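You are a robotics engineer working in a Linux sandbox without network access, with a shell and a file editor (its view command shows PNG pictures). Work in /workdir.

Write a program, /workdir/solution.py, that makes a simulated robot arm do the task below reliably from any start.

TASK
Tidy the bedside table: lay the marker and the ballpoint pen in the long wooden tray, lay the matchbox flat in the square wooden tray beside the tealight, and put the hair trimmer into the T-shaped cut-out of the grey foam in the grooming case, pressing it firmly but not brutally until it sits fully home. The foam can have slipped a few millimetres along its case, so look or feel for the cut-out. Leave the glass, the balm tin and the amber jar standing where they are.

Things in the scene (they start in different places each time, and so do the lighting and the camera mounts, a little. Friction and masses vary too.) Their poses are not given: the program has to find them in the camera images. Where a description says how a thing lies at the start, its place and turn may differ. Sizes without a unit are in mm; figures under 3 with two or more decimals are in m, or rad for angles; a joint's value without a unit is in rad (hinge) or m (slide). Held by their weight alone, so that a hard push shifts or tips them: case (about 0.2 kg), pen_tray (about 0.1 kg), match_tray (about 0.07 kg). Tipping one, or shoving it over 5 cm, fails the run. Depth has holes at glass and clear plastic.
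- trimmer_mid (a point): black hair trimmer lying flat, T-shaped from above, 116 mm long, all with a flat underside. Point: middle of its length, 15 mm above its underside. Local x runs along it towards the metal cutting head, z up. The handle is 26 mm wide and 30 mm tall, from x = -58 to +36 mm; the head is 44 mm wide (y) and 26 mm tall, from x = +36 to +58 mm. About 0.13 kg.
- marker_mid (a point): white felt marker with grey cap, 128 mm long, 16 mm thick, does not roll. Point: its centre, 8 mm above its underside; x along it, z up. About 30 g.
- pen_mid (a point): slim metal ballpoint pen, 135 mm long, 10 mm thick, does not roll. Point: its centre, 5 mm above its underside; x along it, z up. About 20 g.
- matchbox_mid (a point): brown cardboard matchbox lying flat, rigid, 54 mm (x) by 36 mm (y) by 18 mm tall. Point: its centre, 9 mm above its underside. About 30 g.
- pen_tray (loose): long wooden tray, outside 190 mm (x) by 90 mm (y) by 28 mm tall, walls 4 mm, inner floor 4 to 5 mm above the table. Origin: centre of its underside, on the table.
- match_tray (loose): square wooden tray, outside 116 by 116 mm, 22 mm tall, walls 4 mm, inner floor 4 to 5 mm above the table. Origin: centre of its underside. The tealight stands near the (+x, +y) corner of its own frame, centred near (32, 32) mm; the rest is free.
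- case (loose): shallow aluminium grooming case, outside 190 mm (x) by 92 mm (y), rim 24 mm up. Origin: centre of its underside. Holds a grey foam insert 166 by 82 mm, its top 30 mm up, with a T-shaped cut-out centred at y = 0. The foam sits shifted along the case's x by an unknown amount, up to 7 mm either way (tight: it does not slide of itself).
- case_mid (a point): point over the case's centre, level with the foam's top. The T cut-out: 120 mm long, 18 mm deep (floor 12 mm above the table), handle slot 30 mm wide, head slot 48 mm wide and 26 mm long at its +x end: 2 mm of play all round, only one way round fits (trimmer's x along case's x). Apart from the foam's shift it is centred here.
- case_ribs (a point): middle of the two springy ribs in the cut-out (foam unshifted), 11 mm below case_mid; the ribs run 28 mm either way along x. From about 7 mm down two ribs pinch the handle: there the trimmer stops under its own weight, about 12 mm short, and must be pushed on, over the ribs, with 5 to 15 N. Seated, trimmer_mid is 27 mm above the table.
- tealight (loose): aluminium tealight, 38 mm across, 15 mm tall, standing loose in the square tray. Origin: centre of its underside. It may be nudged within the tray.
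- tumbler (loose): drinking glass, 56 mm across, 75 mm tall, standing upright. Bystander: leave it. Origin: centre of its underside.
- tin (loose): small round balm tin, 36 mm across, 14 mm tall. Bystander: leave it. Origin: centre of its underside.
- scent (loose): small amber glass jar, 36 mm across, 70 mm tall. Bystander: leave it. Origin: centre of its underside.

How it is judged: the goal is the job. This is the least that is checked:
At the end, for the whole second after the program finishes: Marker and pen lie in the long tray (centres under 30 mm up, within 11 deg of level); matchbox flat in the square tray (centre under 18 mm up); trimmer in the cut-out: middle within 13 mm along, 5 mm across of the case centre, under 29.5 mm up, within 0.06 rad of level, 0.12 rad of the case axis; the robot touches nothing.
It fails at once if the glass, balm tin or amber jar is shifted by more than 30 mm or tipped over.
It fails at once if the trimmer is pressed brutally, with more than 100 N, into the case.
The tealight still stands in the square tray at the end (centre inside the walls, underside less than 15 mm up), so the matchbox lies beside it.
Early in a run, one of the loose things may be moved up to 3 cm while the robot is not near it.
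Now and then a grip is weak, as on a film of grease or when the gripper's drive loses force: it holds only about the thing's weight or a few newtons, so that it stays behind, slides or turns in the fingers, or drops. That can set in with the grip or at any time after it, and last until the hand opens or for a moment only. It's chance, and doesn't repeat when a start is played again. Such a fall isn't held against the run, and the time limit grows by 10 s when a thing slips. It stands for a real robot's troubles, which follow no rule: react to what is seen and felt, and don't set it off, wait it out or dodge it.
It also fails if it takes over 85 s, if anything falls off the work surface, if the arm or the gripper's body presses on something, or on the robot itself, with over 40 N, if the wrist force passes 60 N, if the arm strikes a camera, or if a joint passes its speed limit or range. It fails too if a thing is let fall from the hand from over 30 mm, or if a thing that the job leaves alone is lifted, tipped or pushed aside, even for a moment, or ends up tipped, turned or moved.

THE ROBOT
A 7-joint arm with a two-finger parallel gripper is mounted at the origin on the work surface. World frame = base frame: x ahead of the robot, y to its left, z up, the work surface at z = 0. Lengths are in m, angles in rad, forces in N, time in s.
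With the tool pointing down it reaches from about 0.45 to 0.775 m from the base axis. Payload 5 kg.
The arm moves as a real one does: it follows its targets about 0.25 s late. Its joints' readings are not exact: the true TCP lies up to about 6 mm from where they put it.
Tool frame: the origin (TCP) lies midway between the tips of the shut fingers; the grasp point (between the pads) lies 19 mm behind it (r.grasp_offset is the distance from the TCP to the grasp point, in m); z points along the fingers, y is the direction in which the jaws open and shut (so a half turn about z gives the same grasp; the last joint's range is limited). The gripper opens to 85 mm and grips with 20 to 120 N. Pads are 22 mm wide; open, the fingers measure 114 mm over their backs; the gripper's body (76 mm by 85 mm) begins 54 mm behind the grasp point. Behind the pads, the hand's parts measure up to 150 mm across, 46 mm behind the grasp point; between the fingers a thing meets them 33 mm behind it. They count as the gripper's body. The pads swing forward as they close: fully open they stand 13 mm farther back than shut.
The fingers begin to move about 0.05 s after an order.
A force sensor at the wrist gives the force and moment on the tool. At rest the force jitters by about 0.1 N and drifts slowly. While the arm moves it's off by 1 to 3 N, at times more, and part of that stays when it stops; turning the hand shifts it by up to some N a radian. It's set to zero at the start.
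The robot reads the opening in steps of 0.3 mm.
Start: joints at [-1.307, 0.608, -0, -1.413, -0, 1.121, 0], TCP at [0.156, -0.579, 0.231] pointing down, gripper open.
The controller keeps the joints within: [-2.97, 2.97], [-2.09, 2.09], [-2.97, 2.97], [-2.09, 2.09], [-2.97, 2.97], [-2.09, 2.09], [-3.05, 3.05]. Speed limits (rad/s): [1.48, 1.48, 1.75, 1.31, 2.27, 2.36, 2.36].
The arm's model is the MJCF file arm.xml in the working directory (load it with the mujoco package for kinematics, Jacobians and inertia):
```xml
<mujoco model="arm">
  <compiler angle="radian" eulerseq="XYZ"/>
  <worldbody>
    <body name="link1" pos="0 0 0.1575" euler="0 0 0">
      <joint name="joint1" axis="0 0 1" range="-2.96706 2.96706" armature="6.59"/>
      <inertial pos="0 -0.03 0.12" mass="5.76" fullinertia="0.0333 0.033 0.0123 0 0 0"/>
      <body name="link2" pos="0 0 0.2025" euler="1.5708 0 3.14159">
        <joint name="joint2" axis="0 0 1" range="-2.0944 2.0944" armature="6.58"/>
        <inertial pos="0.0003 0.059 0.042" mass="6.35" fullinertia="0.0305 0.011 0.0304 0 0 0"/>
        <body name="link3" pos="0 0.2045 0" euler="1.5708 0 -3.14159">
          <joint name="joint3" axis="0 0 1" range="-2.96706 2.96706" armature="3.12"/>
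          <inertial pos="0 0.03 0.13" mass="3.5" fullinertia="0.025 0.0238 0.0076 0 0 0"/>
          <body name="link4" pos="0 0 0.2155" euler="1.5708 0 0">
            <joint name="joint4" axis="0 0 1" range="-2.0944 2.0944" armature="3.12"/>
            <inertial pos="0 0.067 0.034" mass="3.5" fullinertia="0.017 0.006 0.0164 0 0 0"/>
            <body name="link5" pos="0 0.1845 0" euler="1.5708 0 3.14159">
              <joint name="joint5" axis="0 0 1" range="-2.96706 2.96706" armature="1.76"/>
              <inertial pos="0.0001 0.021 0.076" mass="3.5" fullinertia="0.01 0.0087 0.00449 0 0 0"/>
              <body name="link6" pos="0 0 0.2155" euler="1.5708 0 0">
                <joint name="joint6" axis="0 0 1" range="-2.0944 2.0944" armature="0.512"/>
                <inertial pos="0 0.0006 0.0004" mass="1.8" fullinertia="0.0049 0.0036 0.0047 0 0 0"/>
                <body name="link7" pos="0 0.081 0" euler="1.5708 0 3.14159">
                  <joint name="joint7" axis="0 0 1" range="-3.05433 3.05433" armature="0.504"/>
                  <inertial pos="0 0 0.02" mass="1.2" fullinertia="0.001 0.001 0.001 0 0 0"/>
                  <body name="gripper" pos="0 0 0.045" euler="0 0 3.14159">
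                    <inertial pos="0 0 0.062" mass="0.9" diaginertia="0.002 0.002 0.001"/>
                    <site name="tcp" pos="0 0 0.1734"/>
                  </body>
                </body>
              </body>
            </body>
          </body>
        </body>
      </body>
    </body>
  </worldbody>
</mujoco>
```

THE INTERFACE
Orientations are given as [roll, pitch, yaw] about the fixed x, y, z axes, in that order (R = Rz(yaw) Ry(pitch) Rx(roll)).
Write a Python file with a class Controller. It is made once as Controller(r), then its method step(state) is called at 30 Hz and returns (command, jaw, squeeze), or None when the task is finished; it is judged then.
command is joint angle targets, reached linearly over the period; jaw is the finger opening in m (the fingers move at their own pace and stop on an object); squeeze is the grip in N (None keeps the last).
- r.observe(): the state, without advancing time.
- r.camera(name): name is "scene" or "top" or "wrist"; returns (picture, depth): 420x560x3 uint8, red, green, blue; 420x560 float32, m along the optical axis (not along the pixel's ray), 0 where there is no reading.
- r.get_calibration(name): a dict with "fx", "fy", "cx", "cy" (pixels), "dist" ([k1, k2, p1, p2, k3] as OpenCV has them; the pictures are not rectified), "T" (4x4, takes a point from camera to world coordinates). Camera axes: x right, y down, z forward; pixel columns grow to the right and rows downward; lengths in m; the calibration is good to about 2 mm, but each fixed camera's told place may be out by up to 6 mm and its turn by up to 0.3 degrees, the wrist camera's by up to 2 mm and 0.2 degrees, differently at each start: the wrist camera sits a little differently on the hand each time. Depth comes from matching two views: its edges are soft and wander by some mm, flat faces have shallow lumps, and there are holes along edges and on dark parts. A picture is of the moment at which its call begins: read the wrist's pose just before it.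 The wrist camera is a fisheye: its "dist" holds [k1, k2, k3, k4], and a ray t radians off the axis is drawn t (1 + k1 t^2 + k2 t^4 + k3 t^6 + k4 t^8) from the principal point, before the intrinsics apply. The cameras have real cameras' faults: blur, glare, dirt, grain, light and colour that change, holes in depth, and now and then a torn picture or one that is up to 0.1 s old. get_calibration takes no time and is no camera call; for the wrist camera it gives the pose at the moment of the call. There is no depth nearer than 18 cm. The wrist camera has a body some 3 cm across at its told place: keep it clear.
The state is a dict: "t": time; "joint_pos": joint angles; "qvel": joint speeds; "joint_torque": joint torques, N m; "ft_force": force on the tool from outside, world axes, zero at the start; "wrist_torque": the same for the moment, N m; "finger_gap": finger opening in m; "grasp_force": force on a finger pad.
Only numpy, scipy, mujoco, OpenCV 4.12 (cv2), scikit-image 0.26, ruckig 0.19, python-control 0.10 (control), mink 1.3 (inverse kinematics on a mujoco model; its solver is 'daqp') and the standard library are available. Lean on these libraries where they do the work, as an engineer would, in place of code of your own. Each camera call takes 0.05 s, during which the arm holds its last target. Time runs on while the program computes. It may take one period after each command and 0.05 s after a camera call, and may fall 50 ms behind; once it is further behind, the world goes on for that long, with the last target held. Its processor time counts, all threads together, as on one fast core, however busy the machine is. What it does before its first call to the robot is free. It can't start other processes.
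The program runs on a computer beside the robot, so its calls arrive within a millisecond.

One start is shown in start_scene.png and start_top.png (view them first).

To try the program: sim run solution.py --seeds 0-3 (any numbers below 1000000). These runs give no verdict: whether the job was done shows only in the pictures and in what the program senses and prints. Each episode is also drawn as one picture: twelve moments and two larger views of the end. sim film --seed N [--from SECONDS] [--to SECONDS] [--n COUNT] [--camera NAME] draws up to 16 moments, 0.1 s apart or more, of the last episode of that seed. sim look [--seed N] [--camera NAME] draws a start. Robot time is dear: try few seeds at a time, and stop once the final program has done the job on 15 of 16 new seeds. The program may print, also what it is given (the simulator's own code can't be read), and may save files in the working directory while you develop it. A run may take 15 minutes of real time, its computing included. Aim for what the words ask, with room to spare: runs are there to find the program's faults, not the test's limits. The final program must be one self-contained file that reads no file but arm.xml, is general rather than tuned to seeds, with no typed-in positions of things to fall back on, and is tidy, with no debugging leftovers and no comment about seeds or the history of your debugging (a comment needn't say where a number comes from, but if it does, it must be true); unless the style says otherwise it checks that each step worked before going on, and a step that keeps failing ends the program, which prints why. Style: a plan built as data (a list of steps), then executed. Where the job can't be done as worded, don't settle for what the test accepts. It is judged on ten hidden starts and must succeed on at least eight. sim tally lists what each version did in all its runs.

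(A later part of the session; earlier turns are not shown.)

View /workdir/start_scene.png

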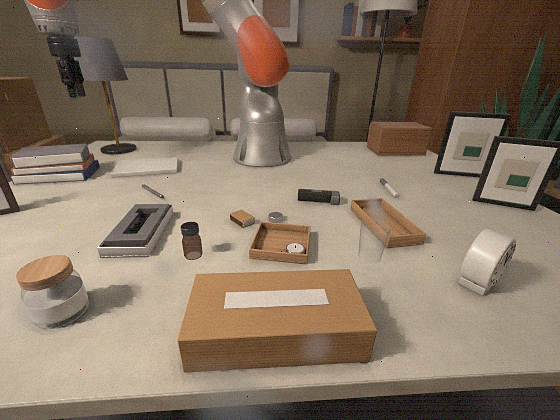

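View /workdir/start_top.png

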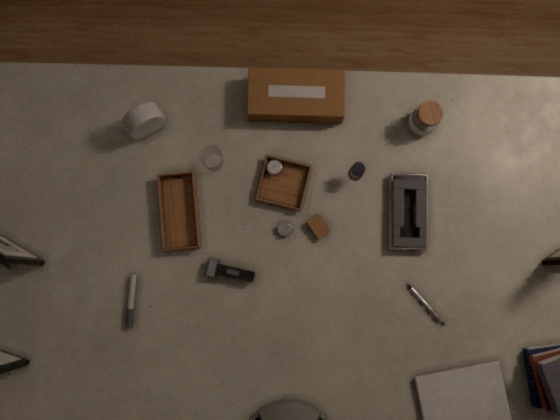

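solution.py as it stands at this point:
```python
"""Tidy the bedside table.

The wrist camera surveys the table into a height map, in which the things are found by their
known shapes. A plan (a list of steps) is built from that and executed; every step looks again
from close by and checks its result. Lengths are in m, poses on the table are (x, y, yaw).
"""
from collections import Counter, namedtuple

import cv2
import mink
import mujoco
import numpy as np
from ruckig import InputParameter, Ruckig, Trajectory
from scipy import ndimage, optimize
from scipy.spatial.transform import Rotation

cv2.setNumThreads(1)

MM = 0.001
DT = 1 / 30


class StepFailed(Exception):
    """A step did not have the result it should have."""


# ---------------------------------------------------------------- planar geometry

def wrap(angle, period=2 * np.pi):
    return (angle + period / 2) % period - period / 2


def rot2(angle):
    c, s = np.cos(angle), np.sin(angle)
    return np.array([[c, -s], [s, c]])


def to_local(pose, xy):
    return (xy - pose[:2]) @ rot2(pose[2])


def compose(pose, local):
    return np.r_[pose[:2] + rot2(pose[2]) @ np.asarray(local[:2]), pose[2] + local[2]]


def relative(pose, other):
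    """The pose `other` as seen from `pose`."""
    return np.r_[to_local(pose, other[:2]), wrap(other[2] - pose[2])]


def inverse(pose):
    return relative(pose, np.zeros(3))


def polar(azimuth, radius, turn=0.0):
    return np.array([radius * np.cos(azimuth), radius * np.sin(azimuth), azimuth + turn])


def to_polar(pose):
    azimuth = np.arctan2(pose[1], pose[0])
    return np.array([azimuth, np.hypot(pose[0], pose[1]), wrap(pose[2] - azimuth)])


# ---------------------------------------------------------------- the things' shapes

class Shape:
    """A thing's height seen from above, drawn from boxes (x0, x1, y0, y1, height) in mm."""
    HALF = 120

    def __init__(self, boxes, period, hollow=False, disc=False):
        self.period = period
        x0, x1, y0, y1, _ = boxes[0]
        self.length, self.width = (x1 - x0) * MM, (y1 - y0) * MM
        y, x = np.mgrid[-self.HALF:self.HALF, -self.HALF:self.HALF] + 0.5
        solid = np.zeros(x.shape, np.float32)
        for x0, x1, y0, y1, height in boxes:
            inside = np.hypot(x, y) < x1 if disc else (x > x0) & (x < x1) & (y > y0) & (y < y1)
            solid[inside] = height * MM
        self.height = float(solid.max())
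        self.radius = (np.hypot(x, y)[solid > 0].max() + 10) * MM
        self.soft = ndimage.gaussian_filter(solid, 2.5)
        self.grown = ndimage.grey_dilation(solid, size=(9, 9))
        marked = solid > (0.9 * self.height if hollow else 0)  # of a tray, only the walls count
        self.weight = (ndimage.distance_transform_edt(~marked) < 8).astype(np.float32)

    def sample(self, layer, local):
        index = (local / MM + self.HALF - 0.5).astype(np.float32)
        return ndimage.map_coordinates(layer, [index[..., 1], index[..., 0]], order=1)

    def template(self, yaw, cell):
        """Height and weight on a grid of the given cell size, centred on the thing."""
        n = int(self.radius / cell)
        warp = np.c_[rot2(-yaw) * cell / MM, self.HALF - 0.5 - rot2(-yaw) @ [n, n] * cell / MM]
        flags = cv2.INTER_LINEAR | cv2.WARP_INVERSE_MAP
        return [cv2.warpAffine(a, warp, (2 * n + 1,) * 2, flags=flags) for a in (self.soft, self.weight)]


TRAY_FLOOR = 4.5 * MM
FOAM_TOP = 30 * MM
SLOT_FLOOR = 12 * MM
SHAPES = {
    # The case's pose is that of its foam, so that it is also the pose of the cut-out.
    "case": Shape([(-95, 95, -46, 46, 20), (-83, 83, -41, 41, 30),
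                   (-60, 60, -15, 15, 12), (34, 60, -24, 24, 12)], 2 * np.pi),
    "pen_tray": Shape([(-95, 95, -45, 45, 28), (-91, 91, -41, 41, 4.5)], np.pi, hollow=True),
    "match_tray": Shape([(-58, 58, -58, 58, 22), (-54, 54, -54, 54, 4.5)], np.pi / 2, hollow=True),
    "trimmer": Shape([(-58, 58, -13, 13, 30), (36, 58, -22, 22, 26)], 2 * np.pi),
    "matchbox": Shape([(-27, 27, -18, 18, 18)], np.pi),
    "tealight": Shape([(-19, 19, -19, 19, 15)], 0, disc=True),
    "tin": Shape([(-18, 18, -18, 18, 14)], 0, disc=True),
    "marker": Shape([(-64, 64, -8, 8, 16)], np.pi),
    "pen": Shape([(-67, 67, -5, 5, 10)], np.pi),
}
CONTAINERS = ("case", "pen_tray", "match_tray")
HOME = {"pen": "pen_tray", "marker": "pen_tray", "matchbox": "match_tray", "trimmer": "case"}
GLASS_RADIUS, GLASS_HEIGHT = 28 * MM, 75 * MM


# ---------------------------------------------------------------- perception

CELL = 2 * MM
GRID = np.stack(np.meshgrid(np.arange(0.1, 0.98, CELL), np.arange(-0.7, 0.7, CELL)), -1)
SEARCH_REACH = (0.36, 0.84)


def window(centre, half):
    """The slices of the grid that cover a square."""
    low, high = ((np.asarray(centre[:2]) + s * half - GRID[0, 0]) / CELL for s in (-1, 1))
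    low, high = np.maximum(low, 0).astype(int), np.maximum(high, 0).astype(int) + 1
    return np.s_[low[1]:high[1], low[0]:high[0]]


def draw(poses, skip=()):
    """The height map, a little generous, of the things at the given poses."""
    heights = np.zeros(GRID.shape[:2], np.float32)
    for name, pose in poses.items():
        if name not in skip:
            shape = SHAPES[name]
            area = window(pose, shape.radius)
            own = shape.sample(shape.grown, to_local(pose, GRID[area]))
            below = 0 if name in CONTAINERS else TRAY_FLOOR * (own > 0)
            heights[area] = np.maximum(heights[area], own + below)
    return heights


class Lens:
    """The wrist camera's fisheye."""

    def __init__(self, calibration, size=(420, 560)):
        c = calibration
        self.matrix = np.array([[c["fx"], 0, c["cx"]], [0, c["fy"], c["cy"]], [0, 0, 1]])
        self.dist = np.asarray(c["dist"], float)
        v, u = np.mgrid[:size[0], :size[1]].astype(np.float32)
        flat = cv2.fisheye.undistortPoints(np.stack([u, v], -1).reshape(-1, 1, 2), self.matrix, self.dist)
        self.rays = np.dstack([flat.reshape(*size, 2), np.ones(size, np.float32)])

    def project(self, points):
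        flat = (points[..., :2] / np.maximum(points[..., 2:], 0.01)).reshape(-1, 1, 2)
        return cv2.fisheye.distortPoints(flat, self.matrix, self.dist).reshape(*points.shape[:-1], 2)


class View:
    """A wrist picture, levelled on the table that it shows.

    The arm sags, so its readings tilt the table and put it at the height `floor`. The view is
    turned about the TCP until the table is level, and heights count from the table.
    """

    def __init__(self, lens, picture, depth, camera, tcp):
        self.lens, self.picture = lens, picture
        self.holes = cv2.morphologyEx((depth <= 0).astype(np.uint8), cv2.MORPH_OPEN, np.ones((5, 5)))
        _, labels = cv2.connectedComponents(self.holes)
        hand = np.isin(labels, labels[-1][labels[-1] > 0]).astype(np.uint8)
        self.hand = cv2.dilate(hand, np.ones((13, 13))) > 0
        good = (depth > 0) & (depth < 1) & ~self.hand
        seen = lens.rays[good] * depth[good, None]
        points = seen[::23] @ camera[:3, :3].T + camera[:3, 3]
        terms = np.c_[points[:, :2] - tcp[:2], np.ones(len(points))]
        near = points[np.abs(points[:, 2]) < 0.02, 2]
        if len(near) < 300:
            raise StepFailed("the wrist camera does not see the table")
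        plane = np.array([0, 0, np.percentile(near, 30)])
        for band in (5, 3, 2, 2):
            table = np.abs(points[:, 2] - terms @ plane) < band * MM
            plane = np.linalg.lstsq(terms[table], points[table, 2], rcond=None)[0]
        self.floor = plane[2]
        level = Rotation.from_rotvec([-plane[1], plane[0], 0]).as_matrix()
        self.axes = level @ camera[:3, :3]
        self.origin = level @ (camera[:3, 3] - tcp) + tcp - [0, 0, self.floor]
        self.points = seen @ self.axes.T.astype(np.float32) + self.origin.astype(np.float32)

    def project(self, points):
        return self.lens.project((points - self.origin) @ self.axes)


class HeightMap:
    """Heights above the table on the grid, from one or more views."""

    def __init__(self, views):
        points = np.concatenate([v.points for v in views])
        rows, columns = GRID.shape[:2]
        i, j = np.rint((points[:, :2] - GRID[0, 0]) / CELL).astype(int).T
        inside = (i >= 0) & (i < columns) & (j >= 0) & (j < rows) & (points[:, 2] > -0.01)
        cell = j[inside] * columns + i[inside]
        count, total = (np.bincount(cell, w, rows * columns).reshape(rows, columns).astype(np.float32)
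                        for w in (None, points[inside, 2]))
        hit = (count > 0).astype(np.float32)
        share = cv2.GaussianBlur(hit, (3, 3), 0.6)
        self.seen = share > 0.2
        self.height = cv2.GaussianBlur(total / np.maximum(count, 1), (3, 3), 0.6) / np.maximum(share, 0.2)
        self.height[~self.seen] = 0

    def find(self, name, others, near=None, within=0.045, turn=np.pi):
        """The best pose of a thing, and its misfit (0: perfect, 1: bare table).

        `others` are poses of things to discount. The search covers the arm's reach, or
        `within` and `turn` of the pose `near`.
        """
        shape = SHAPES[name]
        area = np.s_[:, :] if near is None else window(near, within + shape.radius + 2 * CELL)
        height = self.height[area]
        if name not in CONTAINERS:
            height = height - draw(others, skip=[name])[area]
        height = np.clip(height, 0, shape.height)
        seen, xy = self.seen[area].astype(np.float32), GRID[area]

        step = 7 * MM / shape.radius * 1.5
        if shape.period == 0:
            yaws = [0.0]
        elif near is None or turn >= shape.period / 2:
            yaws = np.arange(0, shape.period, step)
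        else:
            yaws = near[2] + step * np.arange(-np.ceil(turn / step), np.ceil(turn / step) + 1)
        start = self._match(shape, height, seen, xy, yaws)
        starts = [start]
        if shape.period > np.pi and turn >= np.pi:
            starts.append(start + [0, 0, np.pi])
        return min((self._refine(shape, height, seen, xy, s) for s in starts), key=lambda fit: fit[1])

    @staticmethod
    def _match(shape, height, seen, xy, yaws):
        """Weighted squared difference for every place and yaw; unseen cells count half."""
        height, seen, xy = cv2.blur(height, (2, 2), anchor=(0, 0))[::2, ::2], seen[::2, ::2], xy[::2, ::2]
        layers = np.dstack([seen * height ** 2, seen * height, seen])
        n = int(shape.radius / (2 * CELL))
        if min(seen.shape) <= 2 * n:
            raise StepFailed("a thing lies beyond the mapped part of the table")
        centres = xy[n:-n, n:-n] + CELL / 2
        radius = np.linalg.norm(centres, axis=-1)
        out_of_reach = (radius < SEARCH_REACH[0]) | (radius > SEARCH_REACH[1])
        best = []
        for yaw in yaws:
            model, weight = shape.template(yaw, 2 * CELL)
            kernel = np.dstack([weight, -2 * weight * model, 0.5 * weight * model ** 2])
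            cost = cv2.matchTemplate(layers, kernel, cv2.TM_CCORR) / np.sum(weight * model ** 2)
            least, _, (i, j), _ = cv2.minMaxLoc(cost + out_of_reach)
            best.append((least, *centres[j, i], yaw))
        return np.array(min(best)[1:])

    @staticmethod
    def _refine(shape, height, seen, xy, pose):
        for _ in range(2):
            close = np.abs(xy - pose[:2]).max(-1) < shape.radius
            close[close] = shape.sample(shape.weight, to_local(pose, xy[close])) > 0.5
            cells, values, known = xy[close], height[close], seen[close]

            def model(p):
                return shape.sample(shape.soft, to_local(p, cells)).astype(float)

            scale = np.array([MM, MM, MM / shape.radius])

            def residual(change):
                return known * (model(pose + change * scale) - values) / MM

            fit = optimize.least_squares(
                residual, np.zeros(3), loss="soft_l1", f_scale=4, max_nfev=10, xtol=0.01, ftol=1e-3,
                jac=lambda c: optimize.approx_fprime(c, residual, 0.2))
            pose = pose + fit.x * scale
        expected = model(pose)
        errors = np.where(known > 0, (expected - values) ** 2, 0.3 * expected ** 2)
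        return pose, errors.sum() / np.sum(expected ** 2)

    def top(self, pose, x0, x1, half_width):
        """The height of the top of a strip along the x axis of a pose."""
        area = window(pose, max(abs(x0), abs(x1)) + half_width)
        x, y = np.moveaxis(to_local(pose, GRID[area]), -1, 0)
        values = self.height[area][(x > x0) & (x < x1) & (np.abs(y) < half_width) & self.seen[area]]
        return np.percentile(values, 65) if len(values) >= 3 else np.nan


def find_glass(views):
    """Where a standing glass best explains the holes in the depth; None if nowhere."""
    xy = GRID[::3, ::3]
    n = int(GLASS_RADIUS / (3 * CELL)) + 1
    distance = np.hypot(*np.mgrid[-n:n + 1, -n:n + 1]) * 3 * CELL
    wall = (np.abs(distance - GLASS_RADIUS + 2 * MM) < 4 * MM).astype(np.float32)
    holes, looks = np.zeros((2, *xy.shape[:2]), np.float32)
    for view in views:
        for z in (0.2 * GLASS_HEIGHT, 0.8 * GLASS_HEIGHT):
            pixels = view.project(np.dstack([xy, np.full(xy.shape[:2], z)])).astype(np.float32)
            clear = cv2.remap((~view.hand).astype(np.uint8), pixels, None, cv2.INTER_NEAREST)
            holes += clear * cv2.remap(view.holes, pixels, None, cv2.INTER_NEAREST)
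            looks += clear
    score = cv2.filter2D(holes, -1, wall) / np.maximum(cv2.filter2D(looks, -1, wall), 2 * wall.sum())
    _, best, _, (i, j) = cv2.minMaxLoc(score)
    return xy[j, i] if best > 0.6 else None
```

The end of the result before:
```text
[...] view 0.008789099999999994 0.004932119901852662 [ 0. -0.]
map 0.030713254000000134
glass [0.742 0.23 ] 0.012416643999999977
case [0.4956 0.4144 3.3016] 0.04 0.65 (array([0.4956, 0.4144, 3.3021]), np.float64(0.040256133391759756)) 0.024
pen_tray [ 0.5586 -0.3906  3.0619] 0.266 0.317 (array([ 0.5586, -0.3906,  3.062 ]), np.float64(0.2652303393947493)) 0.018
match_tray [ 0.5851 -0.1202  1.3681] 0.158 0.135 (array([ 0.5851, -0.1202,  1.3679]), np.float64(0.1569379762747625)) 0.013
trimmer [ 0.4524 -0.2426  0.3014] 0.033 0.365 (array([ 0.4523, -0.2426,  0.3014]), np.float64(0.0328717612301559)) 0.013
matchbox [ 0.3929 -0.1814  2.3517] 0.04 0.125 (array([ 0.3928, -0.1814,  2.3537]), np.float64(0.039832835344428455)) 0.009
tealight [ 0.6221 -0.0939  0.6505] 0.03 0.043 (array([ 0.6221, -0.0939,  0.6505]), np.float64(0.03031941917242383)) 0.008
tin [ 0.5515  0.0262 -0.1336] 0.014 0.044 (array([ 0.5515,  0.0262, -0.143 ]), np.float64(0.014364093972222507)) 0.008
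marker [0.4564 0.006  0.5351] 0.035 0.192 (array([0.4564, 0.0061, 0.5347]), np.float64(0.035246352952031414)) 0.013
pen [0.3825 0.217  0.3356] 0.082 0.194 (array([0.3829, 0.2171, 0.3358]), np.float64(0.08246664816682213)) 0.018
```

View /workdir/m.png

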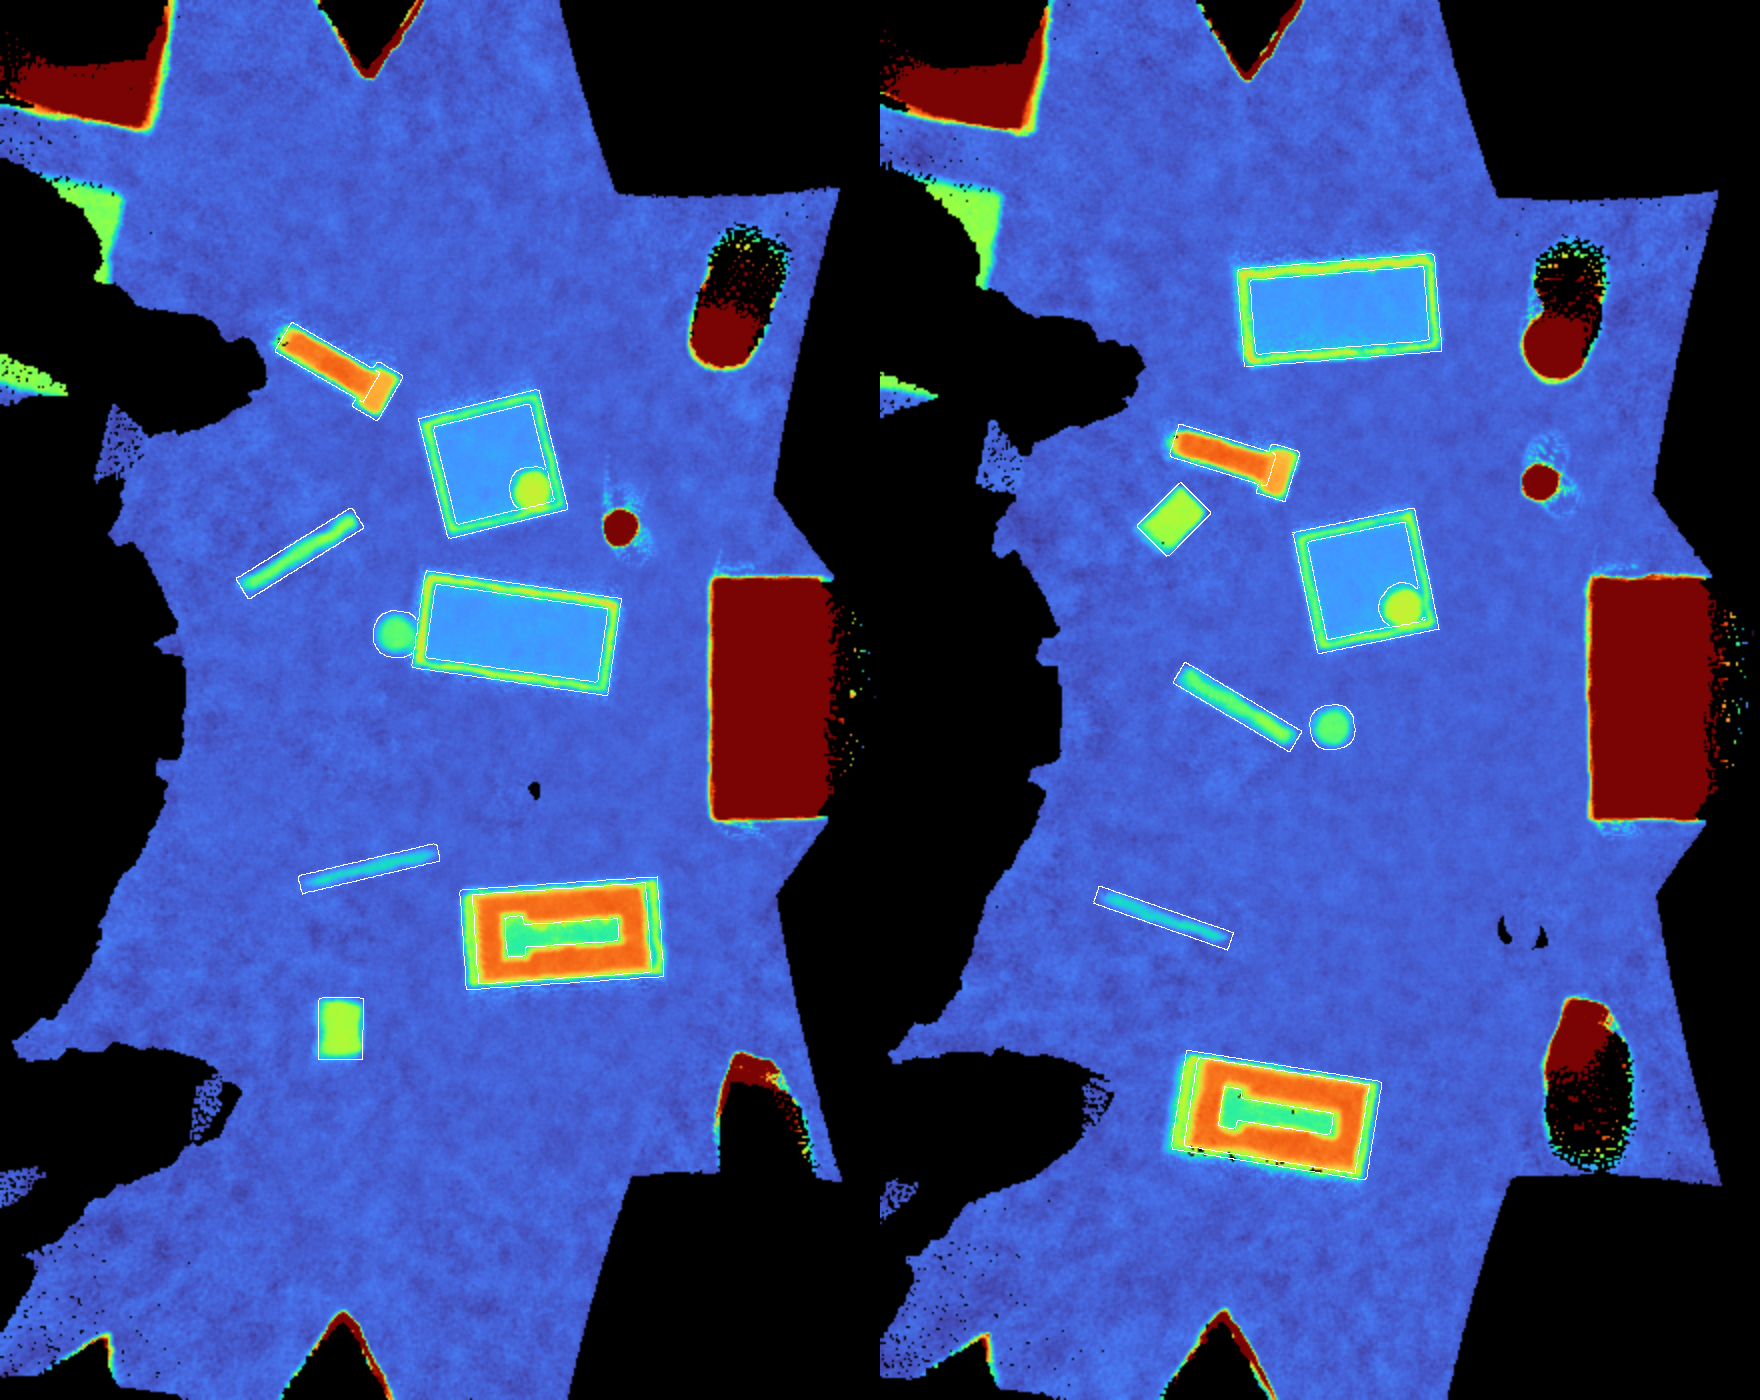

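```bash
cd /workdir; python - <<'E'
s=open('solution.py').read()
s=s.replace("self.soft = ndimage.gaussian_filter(solid, 2.5)","self.soft = ndimage.gaussian_filter(ndimage.grey_dilation(solid, size=3) if hollow else solid, 2.5)")
s=s.replace("np.arange(0.1, 0.98, CELL), np.arange(-0.7, 0.7, CELL)","np.arange(0.14, 0.94, CELL), np.arange(-0.66, 0.66, CELL)")
s=s.replace("yaws = np.arange(0, shape.period, step)","yaws = np.arange(0, min(shape.period, np.pi), step)")
s+='''

# ---------------------------------------------------------------- the arm

SPEED_LIMITS = np.array([1.48, 1.48, 1.75, 1.31, 2.27, 2.36, 2.36])
JOINT_LIMITS = np.array([2.97, 2.09, 2.97, 2.09, 2.97, 2.09, 3.05])
ACCELERATIONS = np.array([3.5, 3.5, 3.5, 3.5, 7.0, 7.0, 8.0])
SERVO_LAGS = (0.12, 0.06)   # time constants with which the joints follow their targets
NEAREST = 0.428             # nearer to the base than this, the hand has to lean inwards
WRIST_TO_TCP = 0.2994


def lean(pose):
    return np.arcsin(max(NEAREST - np.hypot(pose[0], pose[1]), 0) / WRIST_TO_TCP)


class Arm:
    """Moves the hand. Its moves are generators that advance by one control period at a time."""

    def __init__(self):
        self.model = mujoco.MjModel.from_xml_path("arm.xml")
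        self.model.jnt_range[:] = np.outer(JOINT_LIMITS - [0.1, 0.1, 0.1, 0.035, 0.1, 0.05, 0.1], [-1, 1])
        self.kinematics = mink.Configuration(self.model)
        self.limits = [mink.ConfigurationLimit(self.model)]
        self.reach = mink.FrameTask("tcp", "site", position_cost=1.0, orientation_cost=1.0)
        self.posture = mink.PostureTask(self.model, cost=[0, 0, 0.01, 0, 0.01, 0, 0])
        self.posture.set_target(np.zeros(7))
        self.state = self.joints = self.command = None
        self.jaw, self.squeeze = 0.085, 40.0

    def sense(self, state):
        self.state = state
        if self.joints is None:
            self.joints = self.command = np.array(state["joint_pos"])

    def tcp(self, joints=None):
        """The hand's pose over the table and its height, for the planned or the given joints."""
        self.kinematics.data.qpos[:] = self.joints if joints is None else joints
        mujoco.mj_kinematics(self.model, self.kinematics.data)
        site = self.kinematics.data.site("tcp")
        return np.r_[site.xpos[:2], np.arctan2(site.xmat[3], site.xmat[0])], site.xpos[2]

    def solve(self, pose, z, near=None):
        azimuth, _, turn = to_polar(pose)
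        if near is None:
            near = np.array([azimuth, 0.8, 0, -1.5, 0, 0.85, -turn])
        inwards = Rotation.from_rotvec(lean(pose) * np.array([-np.sin(azimuth), np.cos(azimuth), 0]))
        axes = (inwards * Rotation.from_euler("xyz", [np.pi, 0, pose[2]])).as_matrix()
        self.reach.set_target(mink.SE3.from_rotation_and_translation(mink.SO3.from_matrix(axes), np.r_[pose[:2], z]))
        self.kinematics.update(np.clip(near, *self.model.jnt_range.T))
        for _ in range(60):
            change = mink.solve_ik(self.kinematics, [self.reach, self.posture], 1.0, "daqp", 1e-5, limits=self.limits)
            self.kinematics.integrate_inplace(change * min(1, 0.3 / max(np.abs(change).max(), 1e-9)), 1.0)
            if np.abs(change).max() < 1e-5:
                break
        if np.linalg.norm(self.reach.compute_error(self.kinematics)) > 2e-3:
            raise StepFailed(f"the place {np.round(pose[:2], 3)} is out of reach")
        return self.kinematics.q

    def path(self, pose, z, speed):
        """Joint angles, period by period, along an arc about the base."""
        here, here_z = self.tcp()
        start = self.joints
        slight = abs(wrap(pose[2] - here[2])) < 0.05 and np.linalg.norm(pose[:2] - here[:2]) < 0.02
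        end = self.solve(pose, z, start if slight else None)
        halfway = (start + end) / 2
        azimuth, radius, _ = (to_polar(here) + to_polar(pose)) / 2
        middle = self.solve(np.r_[polar(azimuth, radius)[:2], self.tcp(halfway)[0][2]], (here_z + z) / 2, halfway)
        bulge = 4 * (middle - halfway)
        rate = np.abs(end - start) + np.abs(bulge) + 1e-6
        length = np.linalg.norm(np.r_[pose[:2] - here[:2], z - here_z]) + 1e-6
        plan, timing = InputParameter(1), Trajectory(1)
        plan.target_position = [1.0]
        plan.max_velocity = [min(np.min(0.85 * SPEED_LIMITS / rate), speed / length, 10)]
        plan.max_acceleration = [min(np.min(ACCELERATIONS / rate), 2.0 / length, 60)]
        plan.max_jerk = [9 * plan.max_acceleration[0]]
        Ruckig(1).calculate(plan, timing)
        s = np.array([timing.at_time(t)[0] for t in np.arange(0, timing.duration + 2 * DT, DT)])
        return start + s * (end - start) + s * (1 - s) * bulge

    def move(self, pose, z, speed=1.0, until=None):
        """Move, leading the targets to make up for the servos' lag. True if `until` stopped it."""
        path = self.path(pose, z, speed)
        path = np.vstack([path, path[-1]])
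        for before, joints, after in zip(path, path[1:], path[2:]):
            if until is not None and until():
                self.joints = self.command = np.clip(self.state["joint_pos"], *self.model.jnt_range.T)
                return True
            self.joints = joints
            self.command = (joints + sum(SERVO_LAGS) * (after - before) / (2 * DT)
                            + np.prod(SERVO_LAGS) * (after - 2 * joints + before) / DT ** 2)
            yield
        self.command = self.joints
        return False

    def move_z(self, z, speed=0.35, until=None):
        return (yield from self.move(self.tcp()[0], z, speed, until))

    def wait(self, seconds):
        for _ in range(round(seconds / DT)):
            yield

    def settle(self):
        for _ in range(30):
            if np.abs(self.state["joint_pos"] - self.joints).max() < 5e-4:
                break
            yield
        yield from self.wait(0.13)

    def rest_force(self):
        """The force at rest, against which a contact is measured."""
        forces = []
        for _ in range(3):
            yield
            forces.append(self.state["ft_force"][2])
        return np.mean(forces)

    def feel_down(self, z, speed, force, zero):
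        """Go down to z. If the force rises by `force` first, stop and return the height there."""
        if (yield from self.move_z(z, speed, lambda: self.state["ft_force"][2] - zero > force)):
            return self.tcp()[1]
        return None

    def fingers(self, gap):
        """Open or close, and wait until the fingers are there or have stopped on something."""
        self.jaw = gap
        gaps = []
        for _ in range(60):
            gaps.append(self.state["finger_gap"])
            if abs(gaps[-1] - gap) < 1 * MM or (len(gaps) > 7 and np.ptp(gaps[-4:]) < 0.4 * MM):
                break
            yield


# ---------------------------------------------------------------- room for the hand

def tip_retreat(gap):
    """How far the fingertips stand behind the TCP at this opening."""
    return 13 * MM * (gap / 0.085) ** 2.8


def clearance(obstacles, hand, z, gap):
    """The least horizontal distance between the hand and any obstacle (x, y, height) it reaches down to."""
    x, y = np.abs(to_local(hand, obstacles[:, :2])).T
    finger = gap / 2 / MM
    least = 0.05
    for half_x, half_y, above in ((11, finger + 9, 0), (14, finger + 14.5, 15), (20, finger + 30, 35),
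                                  (20, 75, 55), (42, 45, 70)):
        tall = obstacles[:, 2] > z + (above - 1) * MM
        if tall.any():
            dx, dy = x[tall] - half_x * MM, y[tall] - half_y * MM
            inside = np.minimum(np.maximum(dx, dy), 0)
            least = min(least, np.min(np.hypot(np.maximum(dx, 0), np.maximum(dy, 0)) + inside))
    return least


# ---------------------------------------------------------------- the job

LOOK_HEIGHT = 0.11
SURVEY_HEIGHT, SURVEY_RADIUS, SURVEY_AZIMUTHS = 0.37, 0.6, (-0.58, 0.0, 0.58)
GRIP_DEPTH = {"pen": 8 * MM, "marker": 12 * MM, "matchbox": 13 * MM, "trimmer": 16 * MM}
LANES = {"pen": 16 * MM, "marker": 13 * MM}
RELEASE_OPENING = 8 * MM
PRESS_FORCE = 20.0
SEATED_TOP = SLOT_FLOOR + SHAPES["trimmer"].height
MAX_MISFIT = 0.45
ATTEMPTS = 4

Step = namedtuple("Step", "action thing")
# `offset` is the hand's pose on the thing, `tips` the TCP's height above the thing's underside.
Grasp = namedtuple("Grasp", "offset z tips width opening room")


def build_plan(order):
    plan = []
    for thing in order:
        actions = ("sight_slot", "pick", "insert", "press") if thing == "trimmer" else ("pick", "lay")
        plan += [Step(action, thing) for action in (*actions, "confirm")]
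    return plan


class Controller:
    def __init__(self, r):
        self.r = r
        self.arm = Arm()
        self.lens = Lens(r.get_calibration("wrist"))
        self.poses = {}                                     # where each thing was last seen
        self.heights = np.zeros(GRID.shape[:2], np.float32)  # latest height seen in each cell
        self.glass = None
        self.view = self.map = None                         # the latest look
        self.tip_error = None                               # the fingertips' height when the camera says 0
        self.grasp = self.gripped_gap = None
        self.program = self.run()

    def step(self, state):
        self.arm.sense(state)
        if next(self.program, "finished") == "finished":
            return None
        return self.arm.command, self.arm.jaw, self.arm.squeeze

    def report(self, message):
        print(f"[{self.arm.state['t']:5.1f} s] {message}")

    # ------------------------------------------------------------ executing the plan

    def run(self):
        try:
            yield from self.survey()
            yield from self.execute(build_plan(self.choose_order()))
            self.report("done: everything is put away")
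        except StepFailed as failure:
            self.report(f"giving up: {failure}")

    def execute(self, plan):
        failures = Counter()
        index = 0
        while index < len(plan):
            step = plan[index]
            try:
                yield from getattr(self, step.action)(step.thing)
                index += 1
            except StepFailed as failure:
                self.report(f"{step.action} {step.thing} failed: {failure}")
                failures[step.thing] += 1
                yield from self.free_hand()
                if failures[step.thing] >= ATTEMPTS:
                    raise StepFailed(f"{step.action} {step.thing} keeps failing: {failure}")
                index = plan.index(Step((yield from self.reassess(step.thing)), step.thing))

    def choose_order(self):
        """The roomiest grasps first, as they clear the way; the pen before the thicker marker."""
        room = {thing: min(self.plan_grasp(thing).room, 8 * MM) for thing in HOME}
        return sorted(HOME, key=lambda thing: -room[thing])

    # ------------------------------------------------------------ looking

    def snap(self):
        for attempt in range(3):
            pose, z = self.arm.tcp(self.r.observe()["joint_pos"])
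            camera = self.r.get_calibration("wrist")["T"]
            try:
                return View(self.lens, *self.r.camera("wrist"), camera, np.r_[pose[:2], z])
            except StepFailed:
                if attempt == 2:
                    raise

    def remember(self, views):
        self.view, self.map = views[-1], HeightMap(views)
        self.heights[self.map.seen] = self.map.height[self.map.seen]

    def look(self):
        yield from self.arm.settle()
        self.remember([self.snap()])

    def scan(self):
        """Map the whole table from above."""
        self.arm.jaw = 0.085
        side = -1 if to_polar(self.arm.tcp()[0])[0] > 0 else 1
        views = []
        for azimuth in SURVEY_AZIMUTHS[::side]:
            yield from self.arm.move(polar(azimuth, SURVEY_RADIUS), SURVEY_HEIGHT)
            yield from self.arm.settle()
            views.append(self.snap())
        self.remember(views)
        self.glass = find_glass(views)

    def survey(self):
        for attempt in range(2):
            yield from self.scan()
            self.poses = {}
            try:
                for name in SHAPES:
                    self.update(name, self.poses["match_tray"] if name == "tealight" else None, 0.05, np.pi)
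                return
            except StepFailed:
                if attempt:
                    raise

    def update(self, name, near, within=0.045, turn=0.35):
        """Find a thing in the latest look."""
        pose, misfit = self.map.find(name, self.poses, near, within, turn)
        if misfit > MAX_MISFIT:
            raise StepFailed(f"cannot see the {name} (misfit {misfit:.2f})")
        self.poses[name] = pose
        return pose

    def track(self, name):
        if name == "match_tray":
            self.update(name, self.poses[name])
            return self.update("tealight", self.poses[name], 0.05)
        return self.update(name, self.poses[name])

    def obstacles(self, centre, half, heights):
        area = window(centre, half)
        raised = heights[area] > 3.5 * MM
        points = np.c_[GRID[area][raised], heights[area][raised]]
        if self.glass is not None:
            rim = [polar(a, GLASS_RADIUS + 5 * MM)[:2] + self.glass for a in np.arange(0, 6.28, 0.2)]
            points = np.vstack([points, np.c_[rim, np.full(len(rim), GLASS_HEIGHT)]])
        return points

    # ------------------------------------------------------------ moving

    @property
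    def table(self):
        """The arm's height reading with the fingertips on the table under the latest look."""
        return self.view.floor - (self.tip_error or 0)

    def hand_for(self, pose, thing=None):
        """The hand's pose on a thing: the nearer way round, unless the thing fits only one way."""
        if thing == "trimmer":
            return pose
        turn = -self.arm.joints[6]
        both = [pose, compose(pose, [0, 0, np.pi])]
        return min(both, key=lambda p: abs(to_polar(p)[2] - turn) + 1.2 * abs(to_polar(p)[2]))

    def travel(self, pose, until=None):
        """Go to looking height over a place."""
        if self.arm.tcp()[1] < LOOK_HEIGHT - 5 * MM:
            yield from self.arm.move_z(LOOK_HEIGHT + 5 * MM)
        azimuth, radius, turn = to_polar(pose)
        yield from self.arm.move(polar(azimuth, np.clip(radius, NEAREST, 0.79), turn), LOOK_HEIGHT + 5 * MM)

    def check_grip(self, thing):
        gap = self.arm.state["finger_gap"]
        if gap < self.grasp.width - 4 * MM:
            self.grasp = None
            raise StepFailed(f"the {thing} has slipped out of the fingers")

    # ------------------------------------------------------------ picking

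    def plan_grasp(self, thing):
        shape, pose = SHAPES[thing], self.poses[thing]
        top = self.map.top(pose, -0.015, 0.015, shape.width / 4)
        underside = top - shape.height if top > shape.height + 2.5 * MM else 0.0
        obstacles = self.obstacles(pose, 0.13, self.heights)
        local = to_local(pose, obstacles[:, :2])
        half_width = np.where(local[:, 0] > 0.03, 0.022, shape.width / 2) if thing == "trimmer" else shape.width / 2
        obstacles = obstacles[(np.abs(local[:, 0]) > shape.length / 2 + 6 * MM)
                              | (np.abs(local[:, 1]) > half_width + 6 * MM)]
        shifts = {"matchbox": (0, 6, -6, 12, -12), "trimmer": (0, 8, -8, 15, -15)}.get(thing, (0, 10, -10, 20, -20, 30, -30))
        ways = [([shift * MM, 0, np.pi], shape.width) for shift in shifts]
        if thing == "matchbox":
            ways.append(([0, 0, np.pi / 2], shape.length))
        options = []
        for offset, width in ways:
            hand = compose(pose, offset)
            for play in (20 * MM, 14 * MM, 9 * MM):
                for rise in (0, 0.25 * GRIP_DEPTH[thing]):
                    tips = shape.height - GRIP_DEPTH[thing] + rise + lean(hand) * (width + play) / 2
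                    room = clearance(obstacles, hand, underside + tips, width + play)
                    merit = (min(room, 8 * MM) + 0.3 * play - 0.12 * abs(offset[0]) - 0.8 * rise
                             - 0.1 * (width - shape.width) - 0.1 * lean(hand))
                    options.append((merit, Grasp(np.array(offset), underside + tips, tips, width, width + play, room)))
        return max(options, key=lambda option: option[0])[1]

    def pick(self, thing):
        arm = self.arm
        arm.jaw = 0.07
        yield from self.travel(self.hand_for(compose(self.poses[thing], [0, 0, np.pi]), thing))
        yield from self.look()
        self.track(thing)
        pose = self.poses[thing]
        grasp = self.plan_grasp(thing)
        if grasp.room < -2 * MM:
            raise StepFailed(f"there is no room for the fingers beside the {thing}")
        hand = self.hand_for(compose(pose, grasp.offset), thing)
        grasp = grasp._replace(offset=relative(pose, hand))
        arm.jaw, arm.squeeze = grasp.opening, 50.0 if thing == "trimmer" else 30.0
        yield from arm.move(hand, self.table + LOOK_HEIGHT - 0.01)
        yield from arm.move_z(self.table + grasp.z + GRIP_DEPTH[thing] + 6 * MM)
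        yield from arm.fingers(grasp.opening)
        zero = yield from arm.rest_force()
        feel_table = self.tip_error is None and grasp.z < 5 * MM
        if (yield from arm.feel_down(self.table + max(grasp.z, 4 * MM * feel_table), 0.03, 5.0, zero)) is not None:
            raise StepFailed("the fingers met something on the way down")
        if feel_table:
            yield from self.measure_tips(grasp.opening)
            yield from arm.move_z(self.table + grasp.z)
        yield from arm.fingers(0.0)
        if abs(arm.state["finger_gap"] - grasp.width) > 5 * MM:
            gap = arm.state["finger_gap"]
            yield from arm.fingers(max(grasp.opening, gap + RELEASE_OPENING))
            raise StepFailed(f"the fingers closed to {gap / MM:.0f} mm, which is not the {thing}")
        self.grasp = grasp
        yield from arm.move_z(self.table + grasp.z + 0.015, 0.1)
        self.check_grip(thing)
        yield from arm.move_z(LOOK_HEIGHT + 5 * MM)
        self.check_grip(thing)

    def measure_tips(self, gap):
        """Touch the table once, to learn by how much the camera misjudges the fingertips' height."""
        zero = yield from self.arm.rest_force()
        touch = yield from self.arm.feel_down(self.table - 6 * MM, 0.005, 2.0, zero)
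        if touch is None:
            raise StepFailed("the table is not where the camera sees it")
        self.tip_error = self.view.floor - touch - tip_retreat(gap)
        self.report(f"tip error {self.tip_error/MM:.2f}")

    # ------------------------------------------------------------ laying down

    def plan_place(self, thing):
        """The thing's pose in its tray that leaves most room around it and the fingers."""
        tray = self.poses[HOME[thing]]
        if thing in LANES:
            spots = [[0, side * LANES[thing], 0] for side in (-1, 1)]
        else:
            steps = np.arange(-20, 21, 4) * MM
            spots = [[x, y, yaw] for x in steps for y in steps for yaw in (0, np.pi / 2)]
        heights = np.maximum(draw(self.poses, skip=[thing]), self.heights * (self.heights > 0.05))
        obstacles = self.obstacles(tray, 0.12, heights - TRAY_FLOOR)[::3]
        shape = SHAPES[thing]

        def room(pose):
            x, y = np.abs(to_local(pose, obstacles[:, :2])).T
            body = np.min(np.maximum(x - shape.length / 2, y - shape.width / 2))
            hand = clearance(obstacles, compose(pose, self.grasp.offset), self.grasp.tips,
                             self.grasp.width + RELEASE_OPENING)
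            return min(body, hand) + 0.2 * body

        return max((compose(tray, spot) for spot in spots), key=room)

    def lay(self, thing):
        arm, grasp = self.arm, self.grasp

        def hand_over(spot):
            both = [compose(compose(spot, [0, 0, flip]), grasp.offset) for flip in (0, np.pi)]
            return min(both, key=lambda p: abs(to_polar(p)[2] + arm.joints[6]) + 1.2 * abs(to_polar(p)[2]))

        before = self.poses[HOME[thing]]
        spot = self.plan_place(thing)
        yield from self.travel(hand_over(spot))
        self.check_grip(thing)
        yield from self.look()
        self.track(HOME[thing])
        change = relative(before, self.poses[HOME[thing]])
        change[2] = wrap(change[2], SHAPES[HOME[thing]].period)
        hand = hand_over(compose(compose(before, change), relative(before, spot)))
        rest = self.table + TRAY_FLOOR + grasp.tips
        yield from arm.move(hand, self.table + LOOK_HEIGHT - 0.01)
        yield from arm.move_z(rest + 0.03)
        self.check_grip(thing)
        zero = yield from arm.rest_force()
        touch = yield from arm.feel_down(rest + 1.5 * MM, 0.04, 4.0, zero)
        if touch is not None:
            yield from arm.move_z(touch + 1 * MM)
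        self.poses[thing] = compose(hand, inverse(grasp.offset))
        yield from self.release()
        yield from arm.move_z(LOOK_HEIGHT + 5 * MM, 0.25)

    def release(self):
        opening = self.grasp.width + RELEASE_OPENING
        self.grasp = None
        yield from self.arm.fingers(opening)
        yield from self.arm.wait(0.1)

    # ------------------------------------------------------------ the trimmer

    def sight_slot(self, thing):
        self.arm.jaw = 0.085
        yield from self.travel(compose(self.poses["case"], [0, 0, np.pi]))
        yield from self.look()
        self.track("case")
        self.slot_view = self.view

    def insert(self, thing):
        arm, grasp = self.arm, self.grasp
        hand = compose(self.poses["case"], grasp.offset)
        self.view = self.slot_view
        yield from self.travel(hand)
        self.check_grip(thing)
        yield from arm.settle()
        self.snap()
        mouth = self.table + FOAM_TOP + grasp.tips
        yield from arm.move(hand, mouth + 8 * MM, 0.3)
        yield from arm.settle()
        self.snap()
        zero = yield from arm.rest_force()
        touch = yield from arm.feel_down(mouth - 10 * MM, 0.012, 4.0, zero)
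        self.report(f"insert touch {touch and (touch-mouth)/MM}")
        self.poses[thing] = self.poses["case"]
        yield from self.release()

    def press(self, thing):
        arm = self.arm
        seated = self.table + SEATED_TOP
        yield from arm.move_z(seated + 0.022)
        arm.squeeze = 60.0
        yield from arm.fingers(0.0)
        zero = yield from arm.rest_force()
        stop = yield from arm.feel_down(seated + 3.5 * MM, 0.015, PRESS_FORCE, zero)
        if stop is None:
            stop = yield from arm.feel_down(seated - 4 * MM, 0.004, PRESS_FORCE, zero)
        self.report(f"press stop {stop and (stop-seated)/MM}")
        yield from arm.wait(0.1)
        yield from arm.move_z(LOOK_HEIGHT + 5 * MM)

    # ------------------------------------------------------------ checking and recovering

    def confirm(self, thing):
        yield from self.arm.fingers(0.07)
        yield from self.look()
        self.track(thing)
        self.report(f"{thing} {relative(self.poses[HOME[thing]], self.poses[thing])} top {self.map.top(self.poses[thing],-.02,.02,.004)}")

    def free_hand(self):
        yield from self.arm.move_z(LOOK_HEIGHT + 5 * MM)

    def reassess(self, thing):
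        yield from self.scan()
        self.update(thing, None, turn=np.pi)
        return "pick"
'''
open('solution.py','w').write(s)
E
cat > hooks.py <<'E'


import os,pickle,time
np.set_printoptions(precision=4,suppress=True,linewidth=150)
_Base=Controller
class _R:
    def __init__(s,r,c): s.r=r; s.c=c; s.n=0
    def __getattr__(s,a): return getattr(s.r,a)
    def camera(s,name):
        st=s.r.observe();k=s.r.get_calibration(name);o=s.r.camera(name)
        pickle.dump((name,st,k,*o,dict(s.c.poses),s.c.cur,s.c.grasp and tuple(s.c.grasp)),open(f'{s.c.dir}/v{s.n:02d}.pkl','wb'));s.n+=1
        return o
class Controller(_Base):
    def __init__(s,r):
        n=0
        while True:
            s.dir=f'data/r{n:03d}'
            try: os.mkdir(s.dir);break
            except FileExistsError: n+=1
        print(s.dir); s.cur='survey'
        s.f=open(s.dir+'/log.txt','w',buffering=1)
        super().__init__(_R(r,s))
        for a in ('pick','lay','sight_slot','insert','press','confirm','reassess'):
            def w(t,a=a,f=getattr(s,a)):
                s.cur=a+' '+t; s.report('> '+s.cur); return (yield from f(t))
            setattr(s,a,w)
    def step(s,st):
        o=super().step(st)
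        p,z=s.arm.tcp(st['joint_pos']);pr,zr=s.arm.tcp()
        s.f.write(' '.join(f'{v:.5f}' for v in [st['t'],*p,z,zr,*st['ft_force'],st['finger_gap'],st['grasp_force'],s.arm.jaw,*st['wrist_torque'],*st['joint_pos']])+'\n')
        return o
E
cat > dev.sh <<'E'
cat solution.py hooks.py $2 > dev.py; sim run dev.py --seeds $1
E
python - <<'E'
from solution import *
import time
a=Arm();a.sense({'joint_pos':np.array([-1.307, 0.608, -0, -1.413, -0, 1.121, 0])})
np.set_printoptions(precision=3,suppress=True)
for p,z in [(polar(-.58,.6),.37),(polar(.3,.43,3.14),.115),(polar(.3,.40,3.14),.005),(polar(.3,.428,1),.06),(polar(-.5,.78,-3.1),.115),(polar(-.5,.78,-3.1),.02),(polar(.5,.43,0),.115),(polar(.5,.79,0),.115)]:
    t=time.process_time();P=a.path(p,z,1.);t=time.process_time()-t;a.joints=P[-1]
    print(P[-1],len(P)/30,round(t,4),(np.abs(np.diff(P,axis=0))*30/SPEED_LIMITS).max().round(2),np.array([a.tcp(q)[1] for q in P[::8]]))
E
```

```text
[-0.58   0.508 -0.    -1.208 -0.     1.426  0.   ] 1.1666666666666667 0.0022 0.85 [0.231 0.245 0.299 0.354 0.37 ]
[ 0.064  0.486  0.284 -2.029 -0.217  0.655 -2.95 ] 2.033333333333333 0.0013 0.83 [0.37  0.357 0.317 0.273 0.228 0.183 0.14  0.116]
[ 0.174  0.732  0.151 -2.034 -0.218  0.486 -2.95 ] 0.7666666666666667 0.001 0.49 [0.115 0.084 0.013]
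[ 0.3    0.59  -0.    -2.044 -0.     0.507 -1.   ] 1.6 0.0011 0.8 [0.005 0.009 0.021 0.034 0.047 0.058]
[-0.354  1.236 -0.514 -0.618  0.495  1.36   2.95 ] 2.9 0.0013 0.82 [0.06  0.062 0.069 0.076 0.082 0.086 0.091 0.095 0.102 0.109 0.115]
[-0.364  1.351 -0.473 -0.625  0.491  1.233  2.95 ] 0.6333333333333333 0.0011 0.28 [0.115 0.072 0.02 ]
[ 0.5    0.47  -0.    -2.029 -0.     0.643  0.   ] 2.433333333333333 0.0012 0.81 [0.02  0.023 0.031 0.045 0.061 0.078 0.093 0.105 0.114 0.115]
[ 0.5    1.246  0.    -0.526  0.     1.37   0.   ] 2.5 0.0011 0.79 [0.115 0.115 0.115 0.115 0.115 0.115 0.115 0.115 0.115 0.115]
```

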